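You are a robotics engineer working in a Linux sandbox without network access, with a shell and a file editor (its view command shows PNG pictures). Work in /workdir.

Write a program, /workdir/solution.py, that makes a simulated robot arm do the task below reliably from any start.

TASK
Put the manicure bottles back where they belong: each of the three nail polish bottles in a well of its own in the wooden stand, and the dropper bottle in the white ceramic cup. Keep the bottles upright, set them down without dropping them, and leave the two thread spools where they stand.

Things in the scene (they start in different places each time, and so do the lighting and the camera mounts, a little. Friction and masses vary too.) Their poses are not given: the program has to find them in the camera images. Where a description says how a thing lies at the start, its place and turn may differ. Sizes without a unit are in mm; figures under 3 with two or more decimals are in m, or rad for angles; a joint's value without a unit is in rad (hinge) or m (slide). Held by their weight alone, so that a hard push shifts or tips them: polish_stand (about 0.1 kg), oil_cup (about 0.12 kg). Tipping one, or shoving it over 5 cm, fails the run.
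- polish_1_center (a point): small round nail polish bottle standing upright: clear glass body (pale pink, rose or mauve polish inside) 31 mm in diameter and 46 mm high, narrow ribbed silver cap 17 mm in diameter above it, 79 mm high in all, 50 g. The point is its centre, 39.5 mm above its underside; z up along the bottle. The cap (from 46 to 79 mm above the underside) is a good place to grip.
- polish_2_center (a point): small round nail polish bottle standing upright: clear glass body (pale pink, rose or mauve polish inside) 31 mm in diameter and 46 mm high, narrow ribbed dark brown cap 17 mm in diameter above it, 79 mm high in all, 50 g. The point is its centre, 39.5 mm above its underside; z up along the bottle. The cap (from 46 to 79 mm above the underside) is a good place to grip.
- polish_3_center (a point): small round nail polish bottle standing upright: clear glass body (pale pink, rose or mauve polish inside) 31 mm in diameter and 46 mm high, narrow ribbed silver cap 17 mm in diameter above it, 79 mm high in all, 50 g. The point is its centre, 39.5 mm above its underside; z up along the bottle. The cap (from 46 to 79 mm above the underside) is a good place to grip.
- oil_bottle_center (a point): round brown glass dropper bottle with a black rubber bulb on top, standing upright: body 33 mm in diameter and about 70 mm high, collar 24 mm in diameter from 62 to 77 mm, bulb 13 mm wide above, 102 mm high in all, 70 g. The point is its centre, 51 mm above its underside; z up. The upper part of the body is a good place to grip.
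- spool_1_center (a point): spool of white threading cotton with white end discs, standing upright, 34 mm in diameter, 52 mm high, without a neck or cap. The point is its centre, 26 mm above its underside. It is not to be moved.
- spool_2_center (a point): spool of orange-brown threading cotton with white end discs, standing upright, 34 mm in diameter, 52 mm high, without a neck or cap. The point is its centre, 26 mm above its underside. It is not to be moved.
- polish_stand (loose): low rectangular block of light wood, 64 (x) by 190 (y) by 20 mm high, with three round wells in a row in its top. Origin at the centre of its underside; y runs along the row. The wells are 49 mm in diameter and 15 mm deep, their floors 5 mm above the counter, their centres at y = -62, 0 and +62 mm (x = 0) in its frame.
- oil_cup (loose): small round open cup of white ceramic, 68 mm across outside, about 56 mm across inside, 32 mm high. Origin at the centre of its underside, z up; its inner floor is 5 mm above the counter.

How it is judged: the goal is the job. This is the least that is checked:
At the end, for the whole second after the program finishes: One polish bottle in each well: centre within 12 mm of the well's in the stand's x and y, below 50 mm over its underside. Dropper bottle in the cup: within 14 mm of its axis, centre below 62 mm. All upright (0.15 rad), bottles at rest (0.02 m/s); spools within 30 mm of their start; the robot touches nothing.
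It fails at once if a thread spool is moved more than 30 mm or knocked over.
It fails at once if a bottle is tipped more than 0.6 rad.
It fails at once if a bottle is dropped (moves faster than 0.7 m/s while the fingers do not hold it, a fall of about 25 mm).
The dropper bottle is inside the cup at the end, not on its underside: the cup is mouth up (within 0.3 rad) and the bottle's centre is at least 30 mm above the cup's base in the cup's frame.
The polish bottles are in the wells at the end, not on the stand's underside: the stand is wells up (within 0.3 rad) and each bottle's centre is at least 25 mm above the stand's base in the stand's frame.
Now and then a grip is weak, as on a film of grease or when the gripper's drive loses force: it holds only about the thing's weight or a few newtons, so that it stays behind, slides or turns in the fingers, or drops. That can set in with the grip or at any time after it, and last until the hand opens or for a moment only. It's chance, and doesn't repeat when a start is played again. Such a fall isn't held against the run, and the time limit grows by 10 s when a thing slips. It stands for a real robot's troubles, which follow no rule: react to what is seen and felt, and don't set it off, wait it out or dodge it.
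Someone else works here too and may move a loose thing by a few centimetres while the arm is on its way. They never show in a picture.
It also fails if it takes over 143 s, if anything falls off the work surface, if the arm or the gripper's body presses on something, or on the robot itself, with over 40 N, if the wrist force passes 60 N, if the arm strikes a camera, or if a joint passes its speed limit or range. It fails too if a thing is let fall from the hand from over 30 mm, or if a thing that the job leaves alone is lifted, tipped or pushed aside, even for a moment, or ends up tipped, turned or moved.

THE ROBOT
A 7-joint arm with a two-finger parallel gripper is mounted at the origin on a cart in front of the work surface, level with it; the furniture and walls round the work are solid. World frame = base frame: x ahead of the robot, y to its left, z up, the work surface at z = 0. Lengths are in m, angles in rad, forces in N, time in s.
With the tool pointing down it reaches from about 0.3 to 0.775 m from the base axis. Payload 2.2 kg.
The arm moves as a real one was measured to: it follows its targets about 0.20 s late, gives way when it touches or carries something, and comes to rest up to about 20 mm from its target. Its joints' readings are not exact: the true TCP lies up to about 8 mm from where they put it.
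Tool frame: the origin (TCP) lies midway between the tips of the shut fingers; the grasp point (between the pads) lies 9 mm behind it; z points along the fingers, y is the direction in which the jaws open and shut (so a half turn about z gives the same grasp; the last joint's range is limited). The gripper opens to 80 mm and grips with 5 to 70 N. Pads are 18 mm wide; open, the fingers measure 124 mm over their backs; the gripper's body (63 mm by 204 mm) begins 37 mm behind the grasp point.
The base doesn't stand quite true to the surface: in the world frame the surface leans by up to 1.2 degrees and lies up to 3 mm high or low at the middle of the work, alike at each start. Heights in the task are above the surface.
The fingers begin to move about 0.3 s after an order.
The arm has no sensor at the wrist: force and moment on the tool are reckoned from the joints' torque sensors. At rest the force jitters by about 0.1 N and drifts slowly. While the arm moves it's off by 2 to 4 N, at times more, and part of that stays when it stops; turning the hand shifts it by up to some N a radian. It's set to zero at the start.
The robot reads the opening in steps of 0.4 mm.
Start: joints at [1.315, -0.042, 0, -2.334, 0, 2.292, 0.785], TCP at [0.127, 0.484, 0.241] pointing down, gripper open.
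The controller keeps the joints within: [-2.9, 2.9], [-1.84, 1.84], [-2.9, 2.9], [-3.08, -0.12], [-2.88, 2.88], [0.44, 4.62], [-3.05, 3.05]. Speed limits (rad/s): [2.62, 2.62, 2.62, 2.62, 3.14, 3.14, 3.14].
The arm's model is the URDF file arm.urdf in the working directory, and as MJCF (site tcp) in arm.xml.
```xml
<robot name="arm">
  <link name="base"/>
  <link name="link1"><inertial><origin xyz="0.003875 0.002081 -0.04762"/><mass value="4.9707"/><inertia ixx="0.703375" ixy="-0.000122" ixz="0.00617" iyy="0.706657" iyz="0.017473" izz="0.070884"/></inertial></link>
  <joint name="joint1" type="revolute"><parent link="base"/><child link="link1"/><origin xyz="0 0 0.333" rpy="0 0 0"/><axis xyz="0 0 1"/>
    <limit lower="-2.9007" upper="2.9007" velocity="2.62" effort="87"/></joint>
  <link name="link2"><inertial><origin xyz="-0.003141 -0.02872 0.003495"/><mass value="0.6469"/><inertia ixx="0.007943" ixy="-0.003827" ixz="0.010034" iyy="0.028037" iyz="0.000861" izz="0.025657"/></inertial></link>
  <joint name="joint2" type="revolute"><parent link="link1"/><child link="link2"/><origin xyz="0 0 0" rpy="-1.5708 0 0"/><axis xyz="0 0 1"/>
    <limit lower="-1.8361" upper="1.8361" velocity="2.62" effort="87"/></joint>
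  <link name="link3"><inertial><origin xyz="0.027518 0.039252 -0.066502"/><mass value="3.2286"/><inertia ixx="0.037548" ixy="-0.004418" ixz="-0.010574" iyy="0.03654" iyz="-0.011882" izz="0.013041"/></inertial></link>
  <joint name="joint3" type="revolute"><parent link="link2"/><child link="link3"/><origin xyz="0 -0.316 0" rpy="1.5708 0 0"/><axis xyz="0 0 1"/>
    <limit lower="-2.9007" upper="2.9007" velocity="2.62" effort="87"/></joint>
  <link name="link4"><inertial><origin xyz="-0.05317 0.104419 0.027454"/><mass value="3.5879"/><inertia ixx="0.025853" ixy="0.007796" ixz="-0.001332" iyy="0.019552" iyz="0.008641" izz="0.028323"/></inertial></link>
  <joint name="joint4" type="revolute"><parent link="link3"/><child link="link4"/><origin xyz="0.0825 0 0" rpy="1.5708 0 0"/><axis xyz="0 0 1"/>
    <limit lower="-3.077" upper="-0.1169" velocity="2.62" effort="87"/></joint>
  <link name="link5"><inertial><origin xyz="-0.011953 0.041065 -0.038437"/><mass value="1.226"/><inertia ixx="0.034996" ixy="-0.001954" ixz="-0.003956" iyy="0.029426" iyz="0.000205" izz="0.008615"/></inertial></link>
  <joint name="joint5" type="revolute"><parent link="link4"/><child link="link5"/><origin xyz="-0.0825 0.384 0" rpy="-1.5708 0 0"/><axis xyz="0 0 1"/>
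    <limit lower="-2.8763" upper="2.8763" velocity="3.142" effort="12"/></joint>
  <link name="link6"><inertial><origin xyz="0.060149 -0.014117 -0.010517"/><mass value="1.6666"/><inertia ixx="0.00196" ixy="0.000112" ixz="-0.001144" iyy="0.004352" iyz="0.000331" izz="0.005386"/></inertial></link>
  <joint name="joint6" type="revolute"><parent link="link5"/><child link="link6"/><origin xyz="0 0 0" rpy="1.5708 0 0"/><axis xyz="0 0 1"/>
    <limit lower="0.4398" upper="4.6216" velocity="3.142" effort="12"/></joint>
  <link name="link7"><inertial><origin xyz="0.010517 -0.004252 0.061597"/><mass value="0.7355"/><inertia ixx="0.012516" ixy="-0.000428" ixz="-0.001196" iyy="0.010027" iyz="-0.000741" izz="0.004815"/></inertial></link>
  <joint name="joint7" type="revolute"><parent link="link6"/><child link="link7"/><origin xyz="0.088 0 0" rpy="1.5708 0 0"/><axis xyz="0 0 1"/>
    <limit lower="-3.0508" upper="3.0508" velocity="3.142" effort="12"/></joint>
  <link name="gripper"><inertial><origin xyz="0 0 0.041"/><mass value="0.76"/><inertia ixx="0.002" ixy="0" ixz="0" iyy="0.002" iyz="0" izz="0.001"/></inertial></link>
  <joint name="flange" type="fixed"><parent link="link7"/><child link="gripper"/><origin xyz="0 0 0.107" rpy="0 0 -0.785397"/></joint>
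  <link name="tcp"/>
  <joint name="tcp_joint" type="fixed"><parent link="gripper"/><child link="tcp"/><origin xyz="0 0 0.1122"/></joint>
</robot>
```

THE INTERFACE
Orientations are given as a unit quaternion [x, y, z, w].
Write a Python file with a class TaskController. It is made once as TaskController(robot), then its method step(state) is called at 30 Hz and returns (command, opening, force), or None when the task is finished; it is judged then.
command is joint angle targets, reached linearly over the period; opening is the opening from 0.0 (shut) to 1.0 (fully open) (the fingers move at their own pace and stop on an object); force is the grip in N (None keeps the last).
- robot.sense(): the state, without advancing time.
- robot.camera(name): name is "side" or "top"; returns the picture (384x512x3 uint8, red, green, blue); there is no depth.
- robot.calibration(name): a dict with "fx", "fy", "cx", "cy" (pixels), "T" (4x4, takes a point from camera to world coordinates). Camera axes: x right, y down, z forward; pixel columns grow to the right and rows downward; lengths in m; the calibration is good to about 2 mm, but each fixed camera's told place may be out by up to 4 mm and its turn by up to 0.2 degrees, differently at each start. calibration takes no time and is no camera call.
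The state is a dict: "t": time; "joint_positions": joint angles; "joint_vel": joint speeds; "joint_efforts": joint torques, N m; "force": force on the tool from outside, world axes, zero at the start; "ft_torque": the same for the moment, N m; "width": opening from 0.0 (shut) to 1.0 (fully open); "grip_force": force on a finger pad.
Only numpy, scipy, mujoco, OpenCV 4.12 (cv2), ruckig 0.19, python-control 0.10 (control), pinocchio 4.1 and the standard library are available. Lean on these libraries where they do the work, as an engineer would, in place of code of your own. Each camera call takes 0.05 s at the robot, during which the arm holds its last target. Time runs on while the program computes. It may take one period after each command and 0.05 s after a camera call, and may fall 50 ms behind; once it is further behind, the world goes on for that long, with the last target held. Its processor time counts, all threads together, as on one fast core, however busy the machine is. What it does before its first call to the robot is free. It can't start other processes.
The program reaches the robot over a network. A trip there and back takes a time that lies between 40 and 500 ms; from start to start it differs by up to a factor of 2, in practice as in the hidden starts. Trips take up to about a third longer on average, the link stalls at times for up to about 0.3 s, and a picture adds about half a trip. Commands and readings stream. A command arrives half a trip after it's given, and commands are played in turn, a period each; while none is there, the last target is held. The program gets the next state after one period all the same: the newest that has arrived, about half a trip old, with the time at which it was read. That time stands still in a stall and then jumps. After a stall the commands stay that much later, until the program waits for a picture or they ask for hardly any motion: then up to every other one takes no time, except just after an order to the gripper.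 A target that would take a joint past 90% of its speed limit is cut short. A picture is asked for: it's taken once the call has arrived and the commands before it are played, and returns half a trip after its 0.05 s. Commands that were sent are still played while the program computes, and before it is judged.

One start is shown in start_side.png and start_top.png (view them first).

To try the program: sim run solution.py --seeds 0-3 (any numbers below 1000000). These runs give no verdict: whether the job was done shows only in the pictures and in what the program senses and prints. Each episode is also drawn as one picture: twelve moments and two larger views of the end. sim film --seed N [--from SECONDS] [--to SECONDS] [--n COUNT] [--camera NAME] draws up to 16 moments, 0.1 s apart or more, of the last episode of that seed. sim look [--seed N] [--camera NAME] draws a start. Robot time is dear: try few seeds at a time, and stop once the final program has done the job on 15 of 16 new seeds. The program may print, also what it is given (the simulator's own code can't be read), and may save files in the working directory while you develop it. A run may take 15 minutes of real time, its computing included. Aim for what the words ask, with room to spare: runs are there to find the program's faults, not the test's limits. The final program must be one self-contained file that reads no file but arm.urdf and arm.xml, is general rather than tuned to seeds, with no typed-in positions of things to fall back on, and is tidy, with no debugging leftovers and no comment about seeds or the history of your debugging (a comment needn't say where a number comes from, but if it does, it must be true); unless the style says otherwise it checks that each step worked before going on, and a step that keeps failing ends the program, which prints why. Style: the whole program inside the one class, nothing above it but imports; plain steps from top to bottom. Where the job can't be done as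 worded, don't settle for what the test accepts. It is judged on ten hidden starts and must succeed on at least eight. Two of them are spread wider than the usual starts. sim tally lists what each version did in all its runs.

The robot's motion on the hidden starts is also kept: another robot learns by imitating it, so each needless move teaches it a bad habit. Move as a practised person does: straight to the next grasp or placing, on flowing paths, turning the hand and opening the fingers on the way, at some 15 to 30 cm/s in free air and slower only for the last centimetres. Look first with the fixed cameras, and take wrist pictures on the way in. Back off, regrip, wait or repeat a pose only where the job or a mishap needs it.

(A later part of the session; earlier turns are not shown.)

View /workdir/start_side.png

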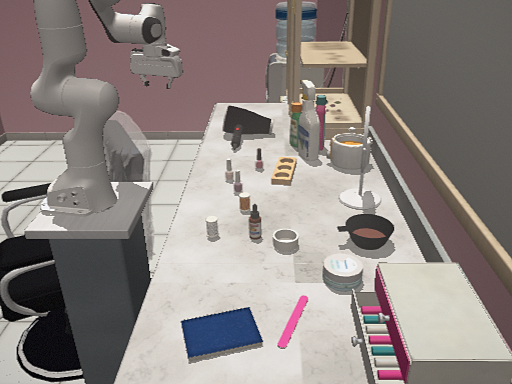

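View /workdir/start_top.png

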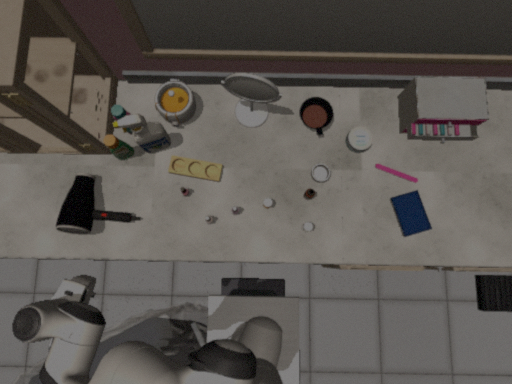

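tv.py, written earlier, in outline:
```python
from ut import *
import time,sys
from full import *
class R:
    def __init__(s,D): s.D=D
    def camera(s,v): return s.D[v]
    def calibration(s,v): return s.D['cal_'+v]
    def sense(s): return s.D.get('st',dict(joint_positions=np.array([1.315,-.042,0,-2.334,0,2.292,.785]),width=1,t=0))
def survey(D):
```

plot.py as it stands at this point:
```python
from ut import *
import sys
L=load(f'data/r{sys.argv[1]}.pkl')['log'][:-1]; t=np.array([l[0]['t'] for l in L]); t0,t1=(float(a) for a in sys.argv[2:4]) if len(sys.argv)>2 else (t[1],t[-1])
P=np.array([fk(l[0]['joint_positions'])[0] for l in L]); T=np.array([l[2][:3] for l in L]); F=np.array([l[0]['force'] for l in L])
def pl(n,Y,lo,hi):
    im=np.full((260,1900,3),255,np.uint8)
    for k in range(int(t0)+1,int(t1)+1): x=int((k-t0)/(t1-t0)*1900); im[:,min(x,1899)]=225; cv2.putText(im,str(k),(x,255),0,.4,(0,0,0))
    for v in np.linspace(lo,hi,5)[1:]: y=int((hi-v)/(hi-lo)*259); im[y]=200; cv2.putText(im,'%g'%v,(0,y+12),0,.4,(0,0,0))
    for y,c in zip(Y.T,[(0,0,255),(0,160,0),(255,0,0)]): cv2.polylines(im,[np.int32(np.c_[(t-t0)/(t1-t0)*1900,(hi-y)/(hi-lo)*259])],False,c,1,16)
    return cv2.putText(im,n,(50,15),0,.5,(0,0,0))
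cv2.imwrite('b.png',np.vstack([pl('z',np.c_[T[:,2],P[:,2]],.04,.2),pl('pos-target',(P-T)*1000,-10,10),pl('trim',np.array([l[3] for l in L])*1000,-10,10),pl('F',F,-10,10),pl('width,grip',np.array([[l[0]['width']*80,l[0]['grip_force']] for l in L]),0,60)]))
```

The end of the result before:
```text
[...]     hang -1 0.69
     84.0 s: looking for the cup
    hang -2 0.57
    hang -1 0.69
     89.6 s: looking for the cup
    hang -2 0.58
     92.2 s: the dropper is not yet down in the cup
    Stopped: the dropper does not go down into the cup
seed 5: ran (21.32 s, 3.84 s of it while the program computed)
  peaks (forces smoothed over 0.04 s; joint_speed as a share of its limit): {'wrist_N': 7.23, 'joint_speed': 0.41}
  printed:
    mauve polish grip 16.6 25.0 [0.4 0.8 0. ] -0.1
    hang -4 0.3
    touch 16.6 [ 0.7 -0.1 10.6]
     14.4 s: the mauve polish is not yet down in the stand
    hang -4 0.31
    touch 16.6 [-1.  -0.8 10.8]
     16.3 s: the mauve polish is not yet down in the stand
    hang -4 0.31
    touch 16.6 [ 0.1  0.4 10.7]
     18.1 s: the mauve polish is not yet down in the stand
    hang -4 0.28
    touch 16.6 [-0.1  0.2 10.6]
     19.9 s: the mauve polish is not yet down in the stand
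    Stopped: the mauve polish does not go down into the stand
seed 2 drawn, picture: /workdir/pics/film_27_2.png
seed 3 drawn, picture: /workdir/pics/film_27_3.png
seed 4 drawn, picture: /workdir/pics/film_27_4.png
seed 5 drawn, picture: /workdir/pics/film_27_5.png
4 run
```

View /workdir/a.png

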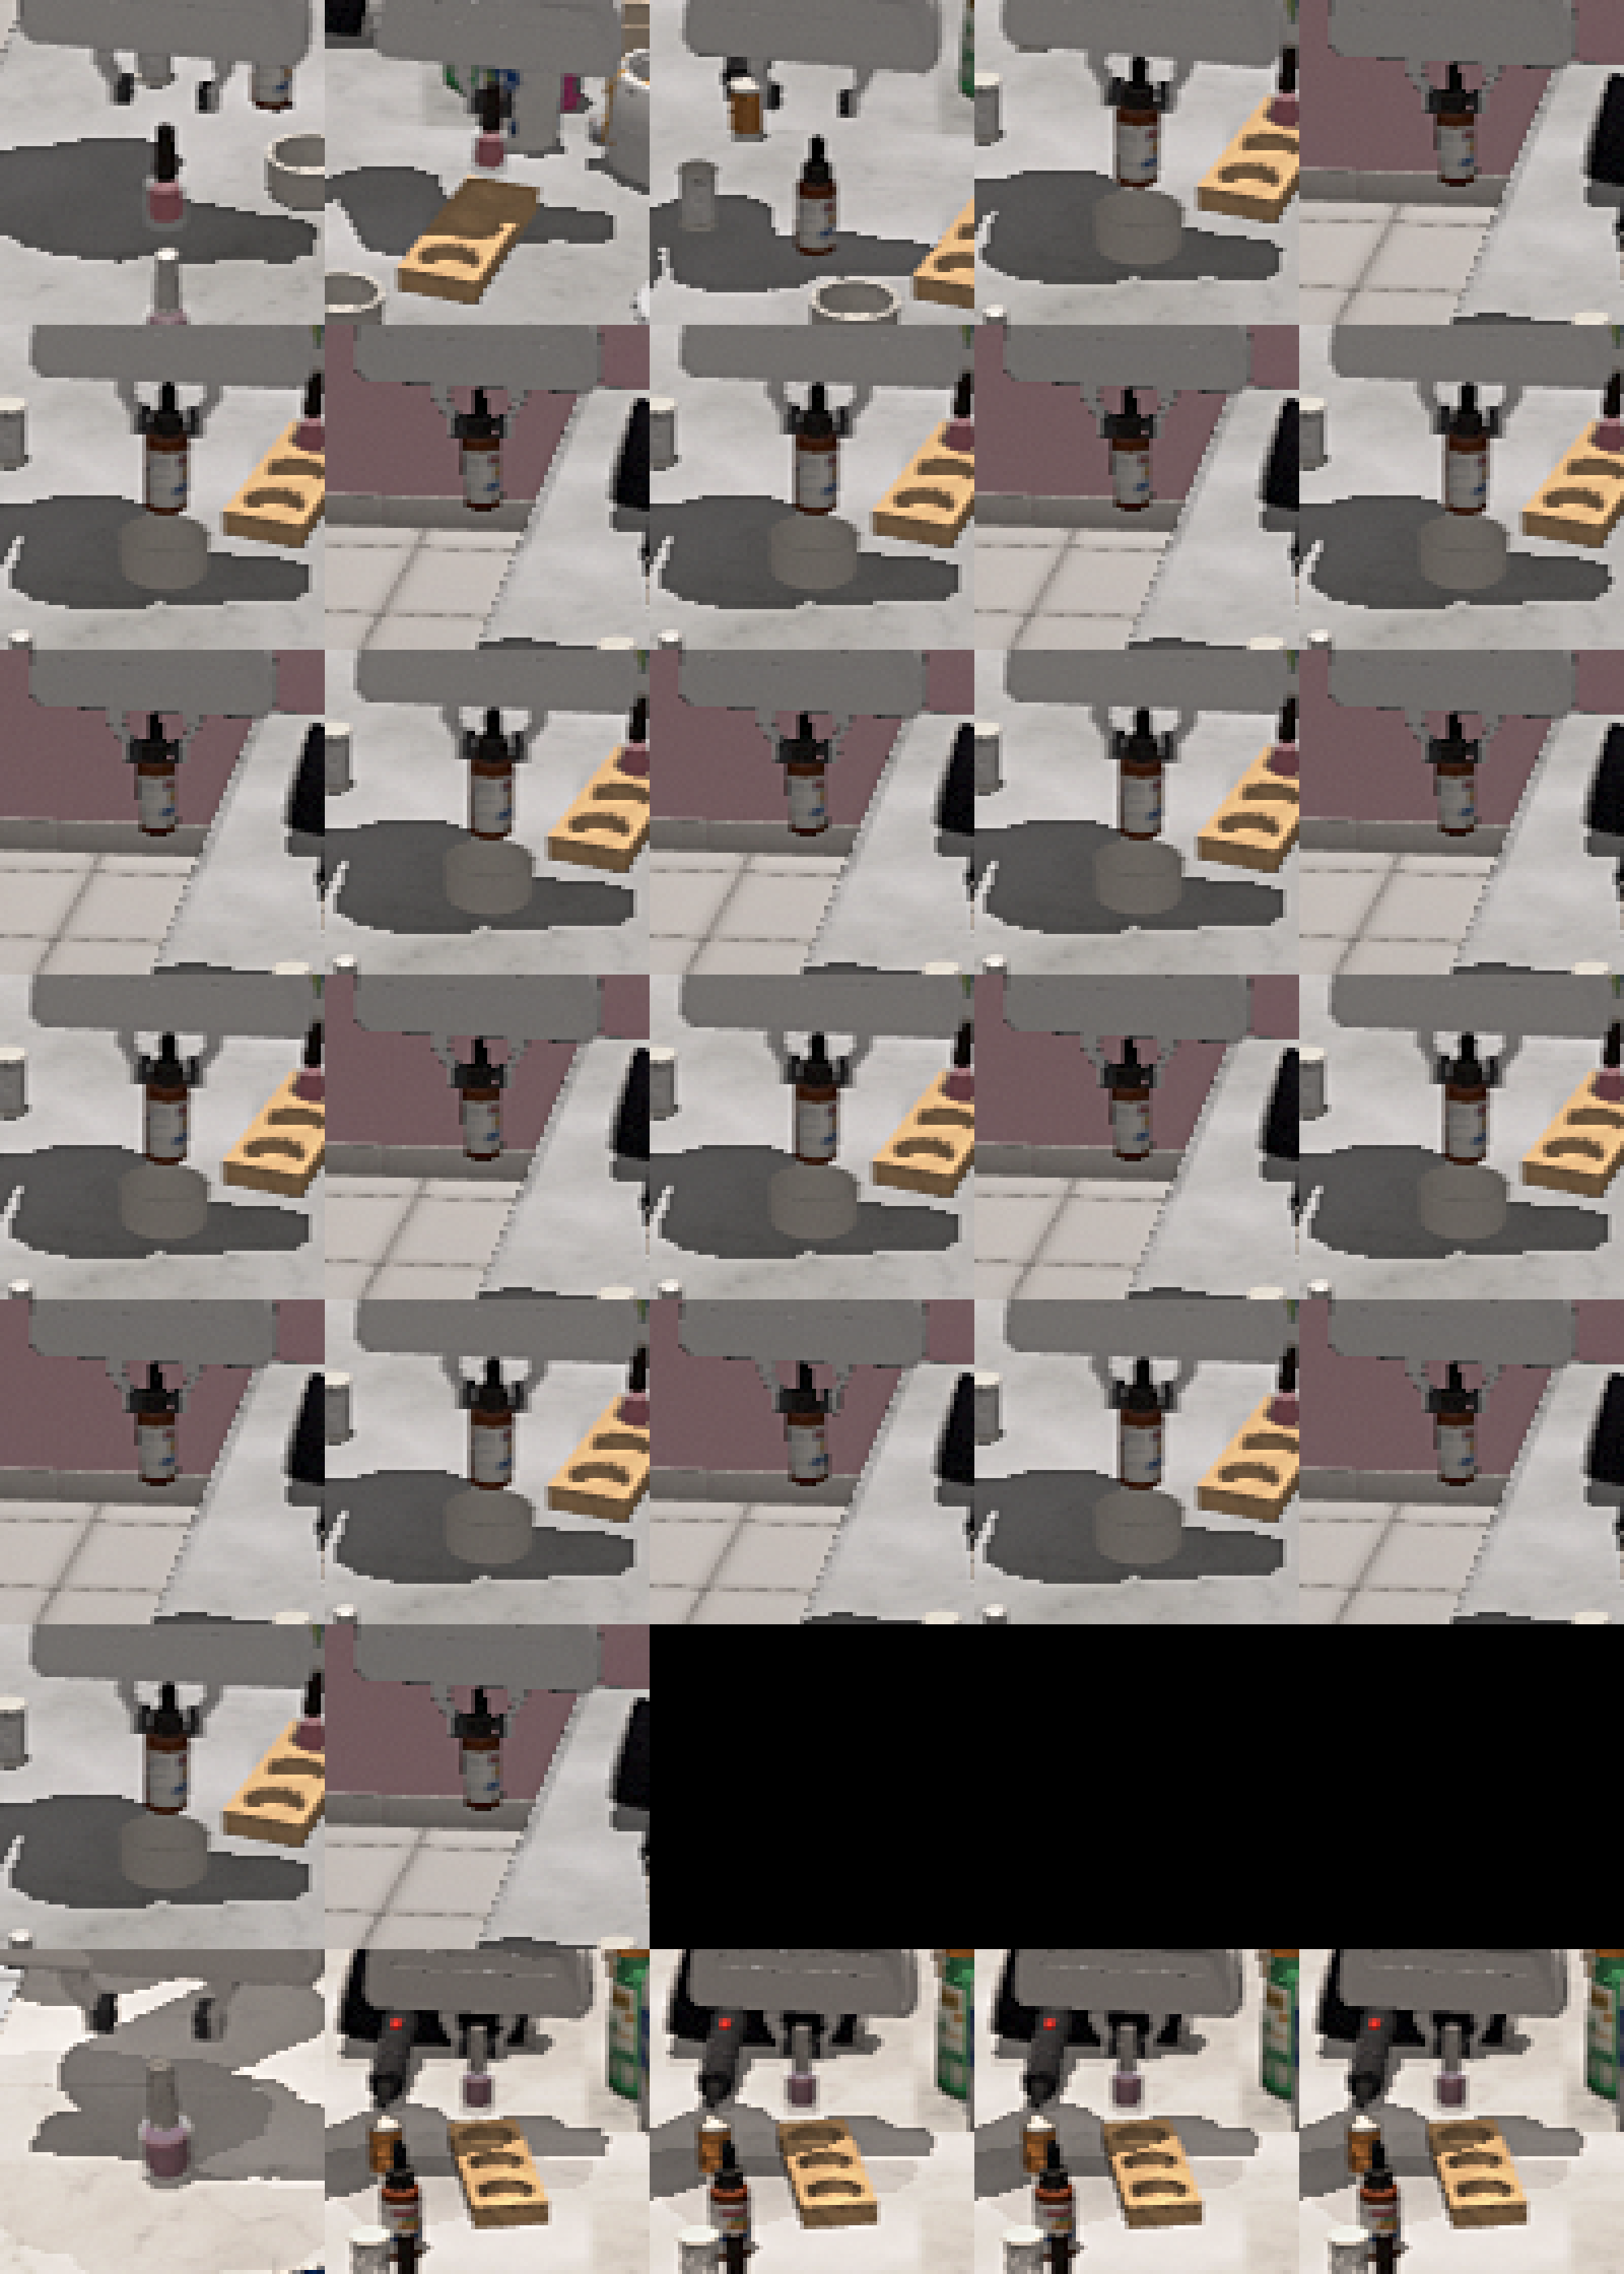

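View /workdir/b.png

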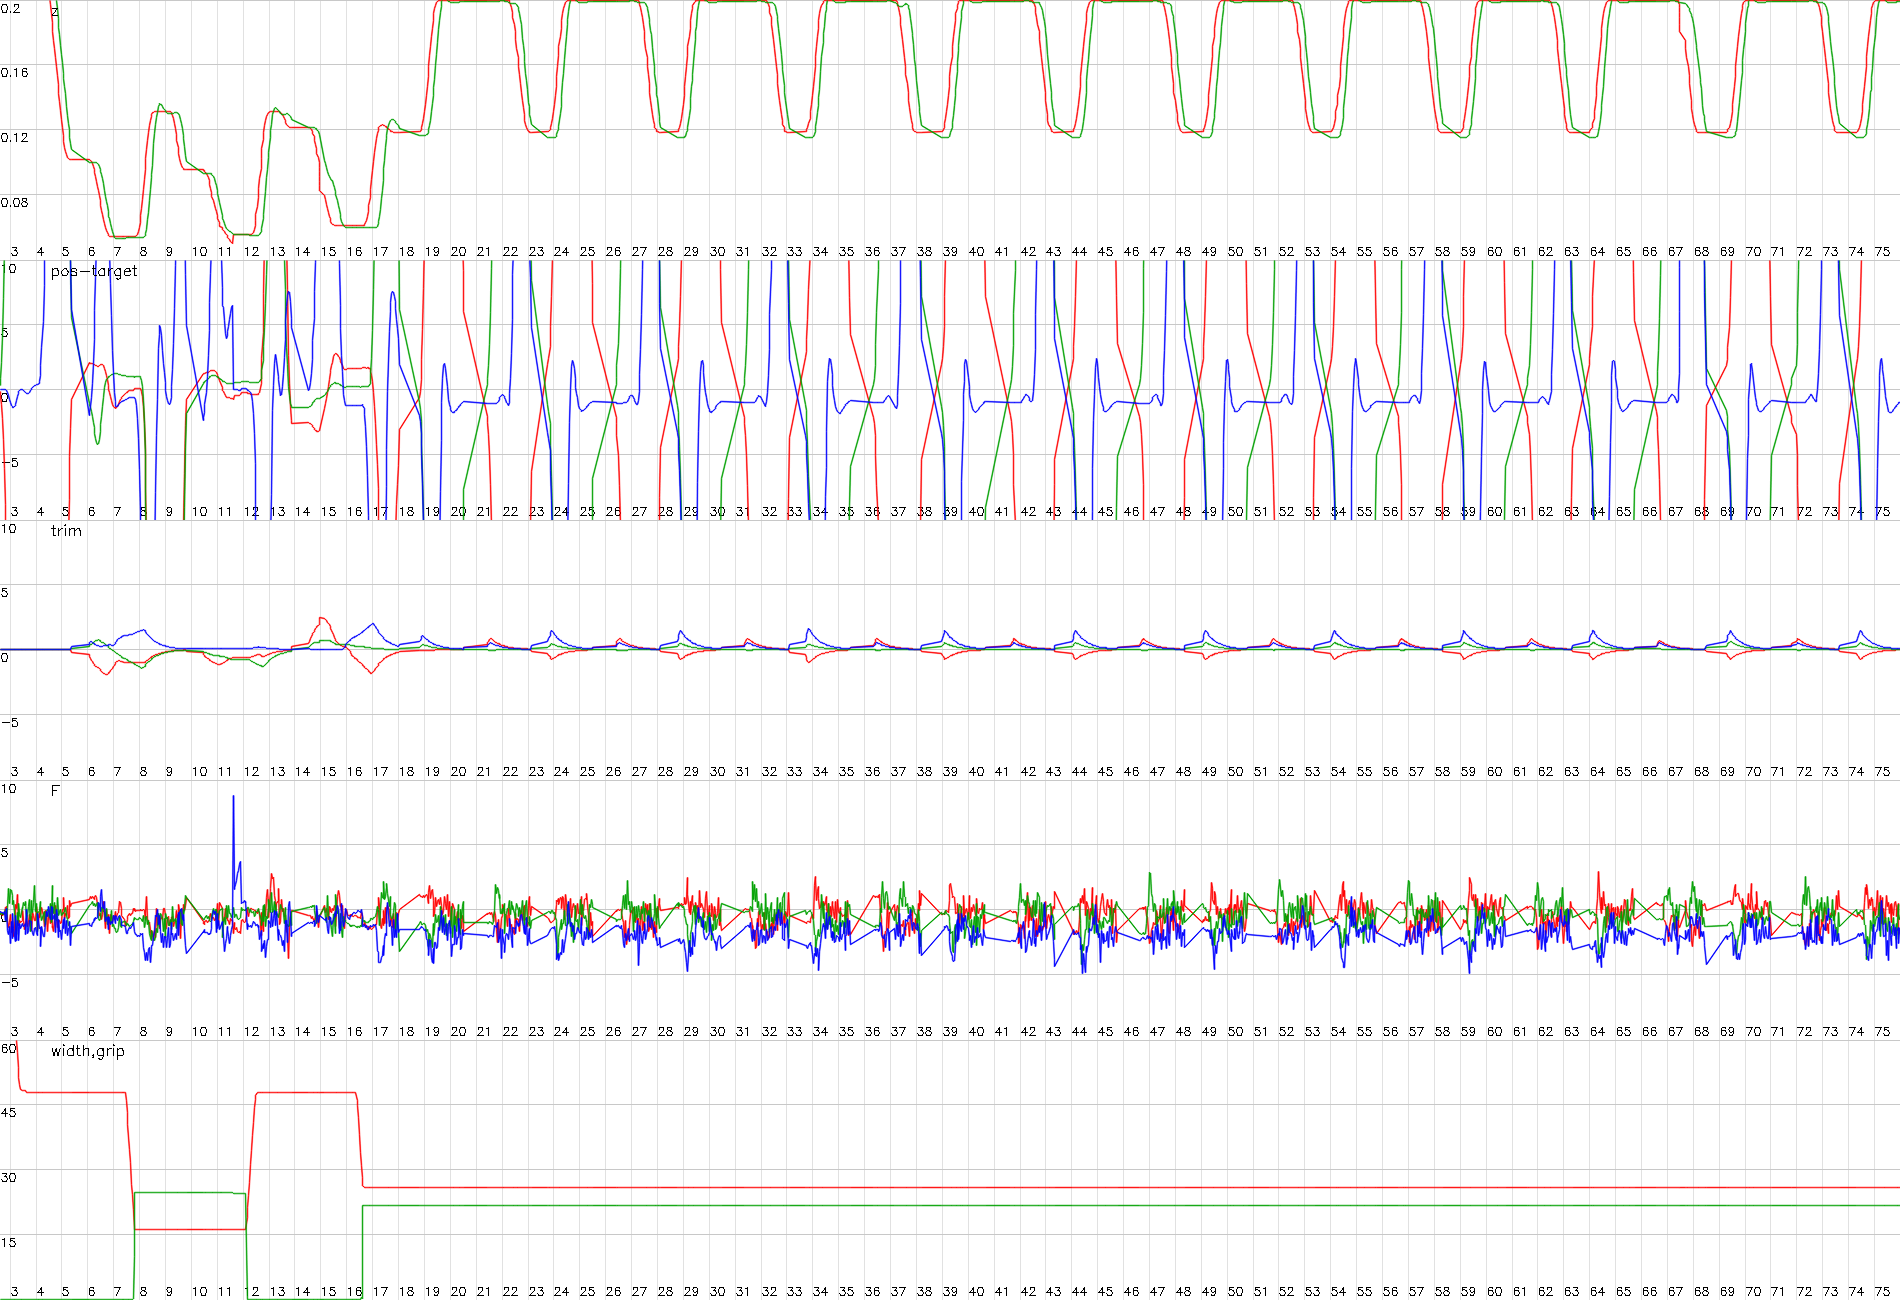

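```bash
cd /workdir; cat > rp.py <<'E'
from tv import *
class RR:
    def __init__(s,D): s.D=D; s.S=D['shots'][0]; s.v='top'
    def camera(s,v): s.v=v; return s.S[v]
    def calibration(s,v): return s.D['cams'][v]
    def sense(s): return s.S['states'][s.v]
def start(s):
    D=load(f'data/r{s}.pkl'); c=TaskController(RR(D)); c.survey(); return c,D
def at(c,S,pics=True):
    c.robot.S=S; c.x=S['x'].copy(); c.cov=S['cov'].copy(); c.standing=set(S['standing']); c.placed=dict(S['placed']); c.hang=S['hang']; c.held=S.get('held'); c.target=S['target']
    if pics: c.take_pictures()
if __name__=='__main__':
  rows=[]
  for s in sys.argv[1:]:
    c,D=start(s); r=[]
    for S in D['shots'][:12]:
        at(c,S); col=[]
        for v in c.VIEWS:
            st=S['states'][v]; h,k=32,5; uv=np.round(c.project(v,S['target'][:3]-[0,0,.05] if S['i'] else np.r_[c.pose('stand')[:2],0])); im=crop(S[v],uv,h,k)
            for n,p in sum([c.parts_at(n,c.pose(n),False) for n in c.standing],[])+c.held_parts(st)+c.finger_parts(st):
                if n not in('shell','floor','glass'): cv2.polylines(im,[cv2.convexHull(np.int32((c.project(v,p)-uv+h+.5)*k))],True,(0,255,0),1)
            col.append(im)
        r+=col if not S['i'] else col[1:]
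    r+=[r[0]*0]*(-len(r)%6); rows+=[np.hstack(r[i:i+6]) for i in range(0,len(r),6)]
    print(s,D['x'][:22]*1000); [print(o) for o in D['obs'] if o[0] in('hand','stand')]
  cv2.imwrite('a.png',np.vstack(rows))
E
python rp.py 2 5; python plot.py 2 22 32; sim film --seed 5 --from 13.6 --to 14.6 --n 4
```

View /workdir/a.png

View /workdir/b.png

```text
2 [-3.8725  1.7387 -0.7233 -0.2804 -0.2364  2.0393 -0.8356 -1.2839 -1.6235 -0.5196  0.5081 -1.495  -0.0342  0.3352  0.1738 -1.033   2.7487 -4.029   0.     -2.5724 -6.0702
 -9.2625]
('stand', 'top', 0.9, 1.0, array([ 0.16, -0.21]), 0.0)
('stand', 'top', 0.92, 1.0, array([-0.14,  0.08]), 0.1)
('stand', 'side', 0.89, 1.0, array([-1.12, -0.17]), 0.4)
('stand', 'side', 0.84, 0.86, array([0.46, 0.38]), 0.7)
('hand', 'top', 0.76, 1.0, array([ 0.55, -1.49]), 2.2)
('hand', 'top', 0.85, 1.0, array([-0.03,  0.13]), 0.1)
('hand', 'top', 0.84, 1.0, array([ 0.02, -0.21]), 0.2)
('hand', 'side', 0.74, 0.96, array([-1.73, -0.3 ]), 7.5)
('hand', 'top', 0.84, 1.0, array([-0.02, -0.25]), 0.3)
('hand', 'top', 0.83, 1.0, array([ 0.2 , -0.19]), 0.3)
('hand', 'side', 0.7, 1.0, array([-0.54, -0.44]), 1.4)
('hand', 'top', 0.84, 1.0, array([-0.09, -0.2 ]), 0.2)
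('hand', 'side', 0.56, 0.82, array([-0.29, -0.25]), 0.3)
('hand', 'top', 0.86, 1.0, array([-0.06, -0.18]), 0.2)
('hand', 'top', 0.72, 1.0, array([-0.5 ,  0.03]), 0.9)
('hand', 'side', 0.7, 0.99, array([ 0.91, -0.45]), 3.0)
('hand', 'top', 0.8, 1.0, array([-0.37, -0.17]), 0.8)
('hand', 'top', 0.81, 1.0, array([0.09, 0.11]), 0.1)
('hand', 'side', 0.57, 0.99, array([ 0.05, -0.3 ]), 0.4)
('hand', 'top', 0.8, 1.0, array([ 0.06, -0.4 ]), 0.6)
('hand', 'top', 0.83, 1.0, array([-0.09, -0.14]), 0.2)
('hand', 'side', 0.73, 1.0, array([-1.09,  0.14]), 5.4)
('hand', 'top', 0.87, 1.0, array([ 0.2 , -0.42]), 1.2)
('hand', 'top', 0.87, 1.0, array([ 0.22, -0.06]), 0.3)
('hand', 'top', 0.86, 1.0, array([ 0.18, -0.07]), 0.2)
('hand', 'top', 0.85, 1.0, array([ 0.16, -0.1 ]), 0.2)
5 [-0.6779  0.0383  1.0041 -0.174   0.3542  0.69    0.5268 -0.7441 -1.2388 -0.3489 -0.3861 -0.0287 -1.6621 -1.6611 -1.2656  0.0277  0.4846 -0.1504  0.     -1.5663  0.8031
 -7.3812]
('stand', 'top', 0.87, 1.0, array([-0.44, -0.33]), 0.0)
('stand', 'top', 0.9, 1.0, array([ 0.66, -0.03]), 2.1)
('stand', 'side', 0.89, 1.0, array([-0.58, -0.33]), 0.2)
('stand', 'side', 0.86, 0.87, array([0.35, 0.66]), 1.5)
('hand', 'top', 0.62, 1.0, array([0.43, 0.6 ]), 0.4)
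('hand', 'side', 0.58, 1.0, array([-0.07, -1.07]), 1.1)
('hand', 'top', 0.67, 1.0, array([ 0.51, -0.36]), 0.5)
('hand', 'top', 0.69, 1.0, array([-0.02, -0.28]), 0.3)
('hand', 'top', 0.67, 1.0, array([-0.07, -0.27]), 0.3)
('hand', 'top', 0.68, 1.0, array([-0.02, -0.13]), 0.1)
picture: /workdir/pics/part_0_5.png
```

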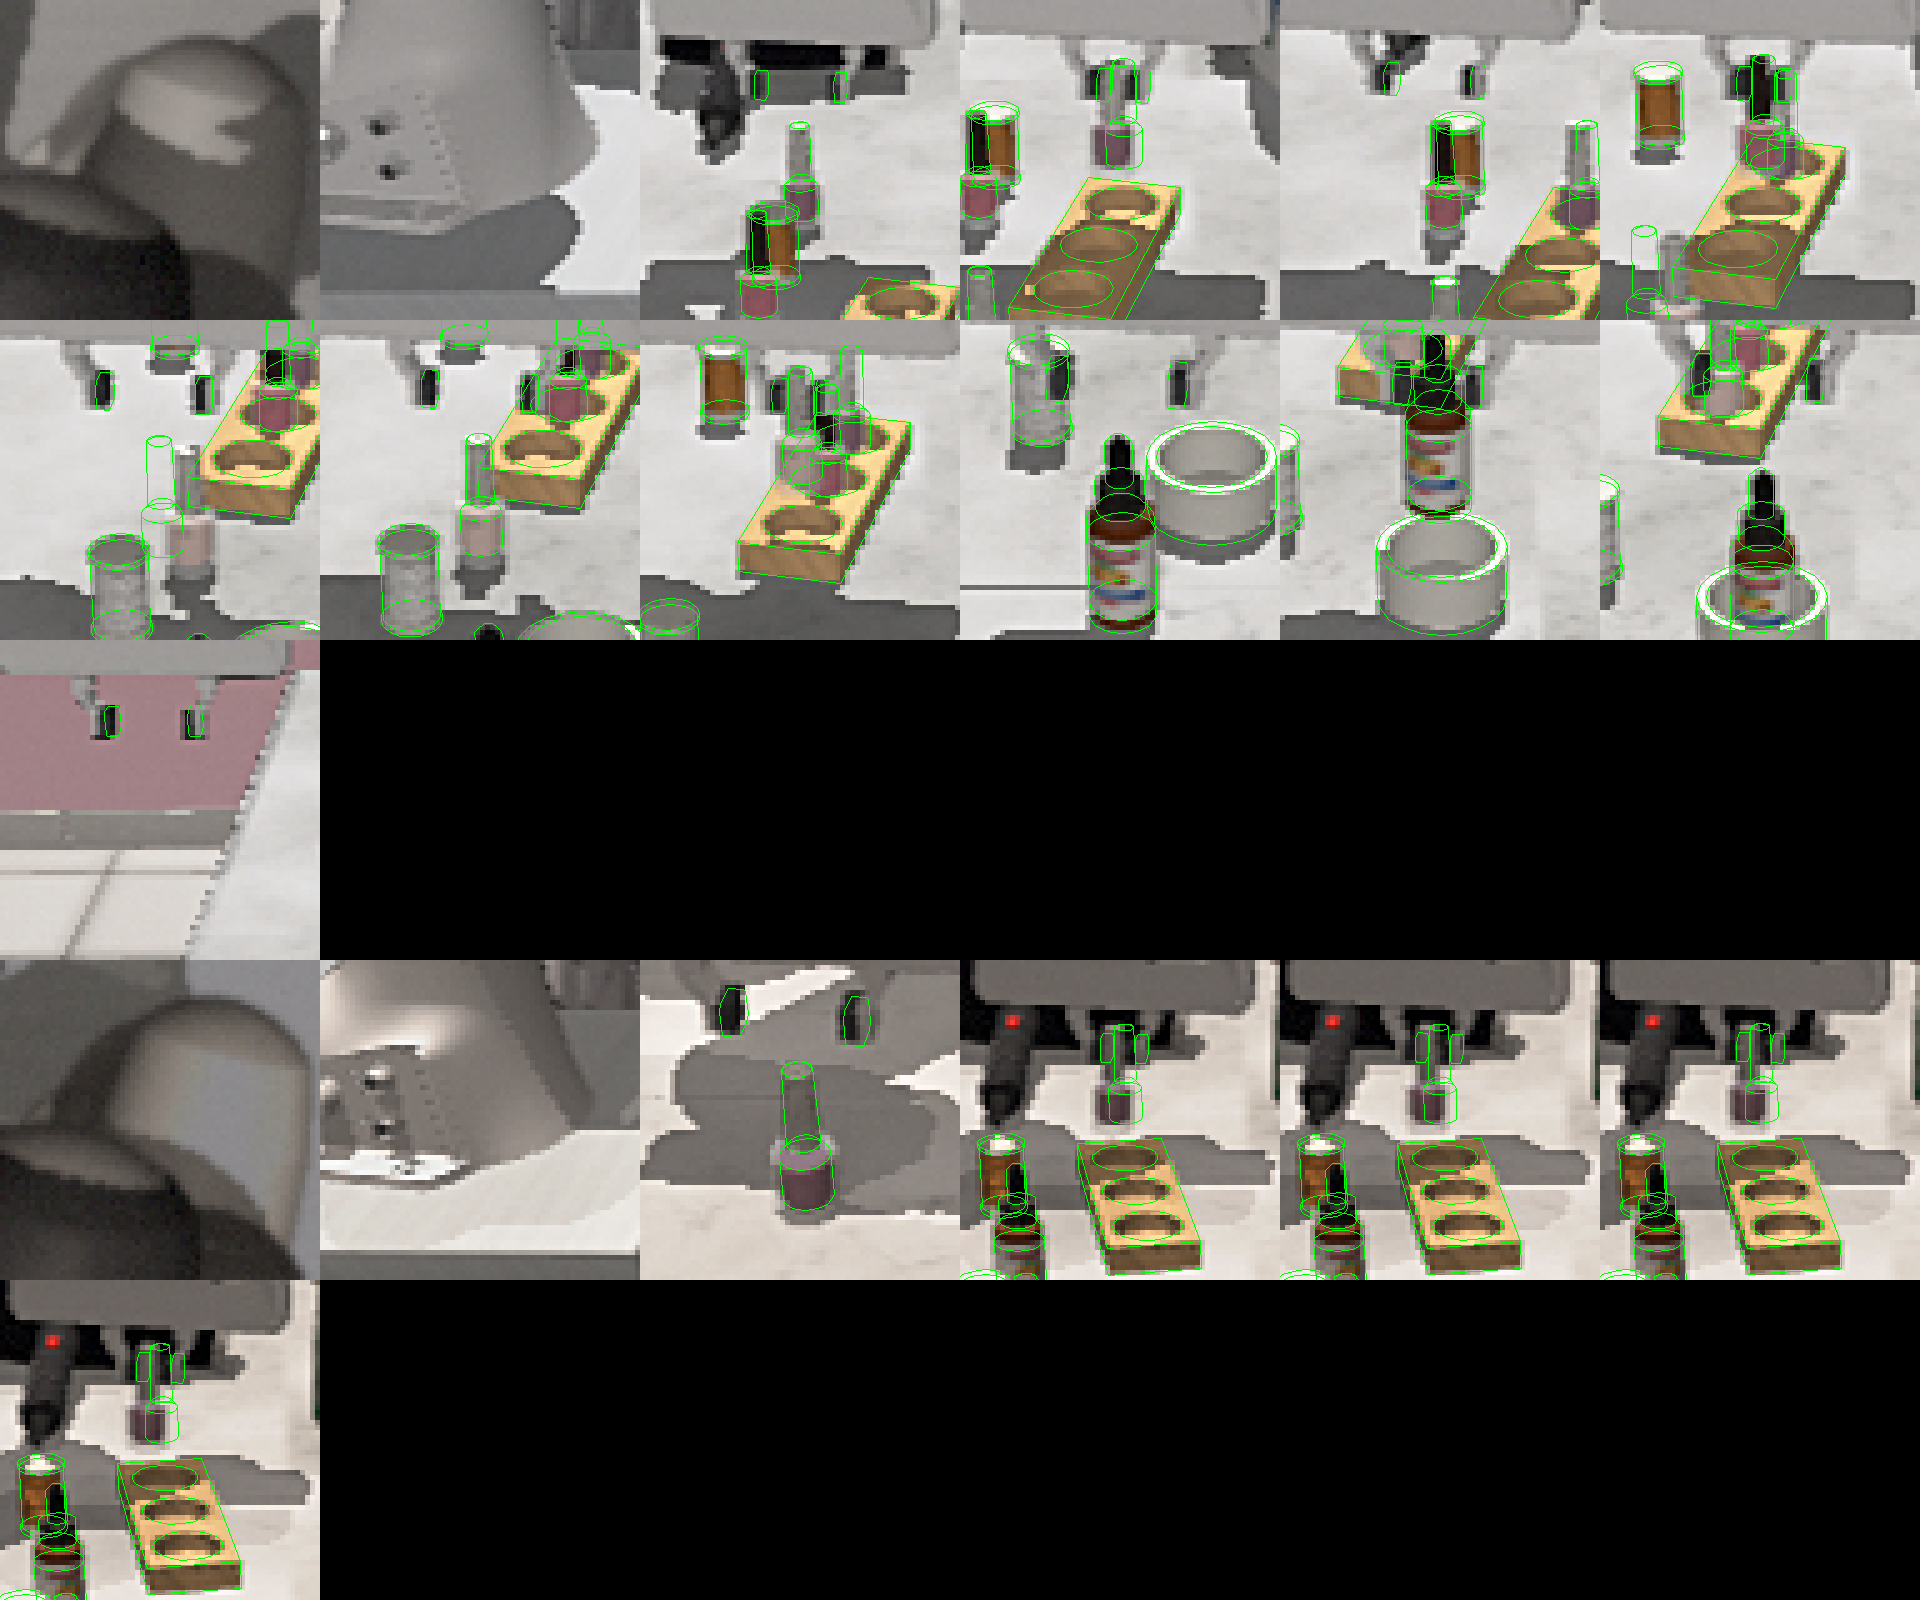

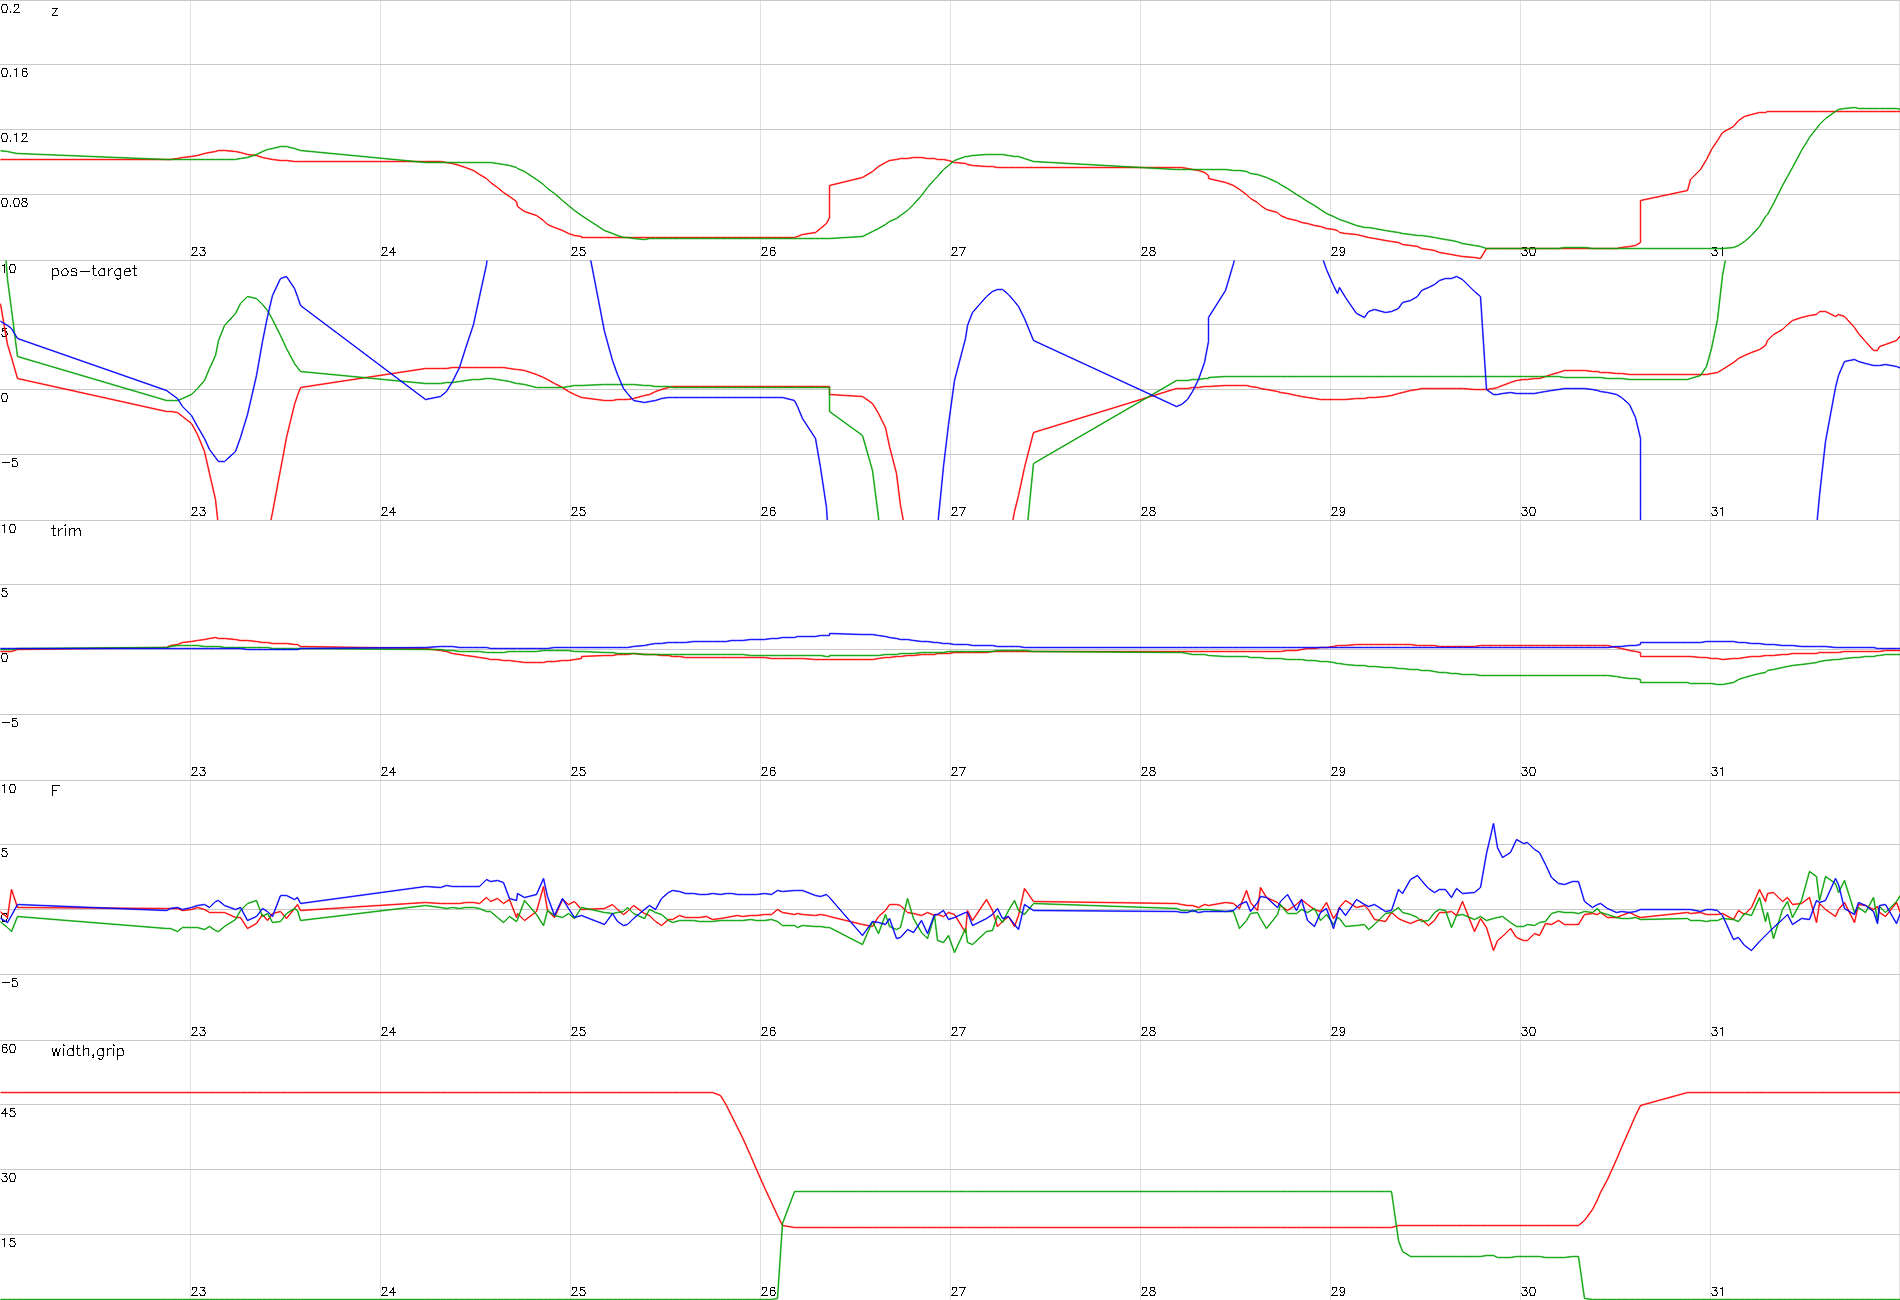

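```bash
cd /workdir; cat > batch.py <<'E'
from rp import *
from scipy.optimize import least_squares
runs=[]
for s in sys.argv[1:]:
    if s[0]=='p':
        c=survey(load(f'data/s{s[1:]}.pkl')); shots=load(f'data/{s}.pkl')[1]
    else: c,D=start(s); shots=D['shots'][1:14]
    x0,P0=c.x.copy(),c.cov.copy(); obs=[]; last=[]
    for S in shots:
        if s[0]=='p': c.robot.D=S; c.take_pictures()
        else:
            if any(np.linalg.norm(S['target']-l)<.01 for l in last): continue
            last.append(S['target']); at(c,S); c.held=c.held or (S['states']['side']['width']<.4 and 'dropper')
        def ob(pred,px,noise):
            v=c.tag[1]
            if c.tag[3]>.75: obs.append((v,c.pictures[v]['state'],px))
        c.observe=ob; c.measure_hand()
    runs.append((c,x0,np.linalg.cholesky(np.linalg.inv(P0[:12,:12])).T,obs))
def pred(c,v,st,tool,disc):
    m=c.wrist_parts if v=='top' else c.finger_parts; P=np.vstack([p for _,p in m(st)]).mean(0)
    P=P+(c.data.body('link6').xmat.reshape(3,3)@disc if v=='top' else c.data.site_xmat[0].reshape(3,3)@tool); return c.project(v,P)
for sj,sc,stool,sd in[(.003,1e-6,1e-6,1e-6),(.012,1e-6,1e-6,1e-6),(.0001,.03,1e-6,1e-6),(.002,.03,1e-6,1e-6),(.002,1e-6,.01,.01),(.002,.02,.002,.002)]:
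    def res(z,show=0):
        r=[z[:7]/sc,z[7:10]/stool,z[10:13]/sd]; e=[]
        for k,(c,x0,L,obs) in enumerate(runs):
            w=z[13+19*k:32+19*k]; c.x=x0.copy(); c.x[:12]+=w[:12]; c.x[12:19]=z[:7]+w[12:]; r+=[L@w[:12],w[12:]/sj]
            e+=[(v,px-pred(c,v,st,z[7:10],z[10:13])) for v,st,px in obs]
            if show and sj>.01: print('   ',c.x[12:19]*1000)
        if show: print([np.std([x for v,x in e if v==u],0) for u in('top','side')])
        return np.concatenate(r+[x/.3 for v,x in e])
    r=least_squares(res,np.zeros(13+19*len(runs)),x_scale=1e-3,max_nfev=8); res(r.x,1); print((sj,sc,stool,sd),round(2*r.cost),(r.x[:13]*1000).round(1))
E
OMP_NUM_THREADS=1 python batch.py p0 p1 1 2 902 3 4 5
```

```text
[array([0.1687, 0.2194]), array([0.2815, 0.1303])]
(0.003, 1e-06, 1e-06, 1e-06) 160 [-0.  0. -0. -0.  0. -0. -0.  0. -0. -0.  0.  0.  0.]
    [  0.7524   2.4573  -0.1648   2.3465  16.6747 -13.4854  -0.    ]
    [ 1.3886  1.4747  1.0217  0.0147 14.3704 -9.3405  0.    ]
    [ 0.5448  2.1373  2.5923 -0.0041  8.4623 -9.8913 -0.    ]
    [  0.6445   0.6376   2.3878   0.5343  22.9105 -15.177    0.    ]
    [ -2.6534   0.5198   4.3096  -1.1147  17.6935 -10.3724  -0.    ]
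    [ -1.389    0.8832   0.0458   1.1748   9.0432 -14.6639  -0.    ]
    [ -4.444    0.5913   3.453   -3.4405  12.7747 -10.2884  -0.    ]
    [-2.1655 -5.8723 -0.4394 -3.5825  1.5666 -0.4395 -0.    ]
[array([0.1599, 0.2066]), array([0.141 , 0.1168])]
(0.012, 1e-06, 1e-06, 1e-06) 96 [-0.  0.  0. -0.  0. -0.  0.  0. -0. -0.  0.  0.  0.]
[array([0.1642, 0.2089]), array([0.0911, 0.1321])]
(0.0001, 0.03, 1e-06, 1e-06) 80 [ -2.1   1.4   4.8   0.3  26.  -15.2  -0.    0.   -0.   -0.    0.   -0.    0. ]
[array([0.1621, 0.2062]), array([0.086 , 0.1322])]
(0.002, 0.03, 1e-06, 1e-06) 76 [ -2.    1.5   4.6   0.4  25.5 -15.1  -0.    0.   -0.   -0.   -0.   -0.    0. ]
[array([0.1658, 0.2157]), array([0.1985, 0.132 ])]
(0.002, 1e-06, 0.01, 0.01) 95 [ 0.   0.   0.  -0.   0.  -0.  -0.   0.2 -2.  -0.6  1.9 -2.7  2.9]
[array([0.1611, 0.2036]), array([0.0838, 0.0979])]
(0.002, 0.02, 0.002, 0.002) 70 [-2.2  3.7  5.5 -0.6 20.4 -7.5 -0.   0.2 -1.1 -1.8  0.5  0.4  0.8]
```

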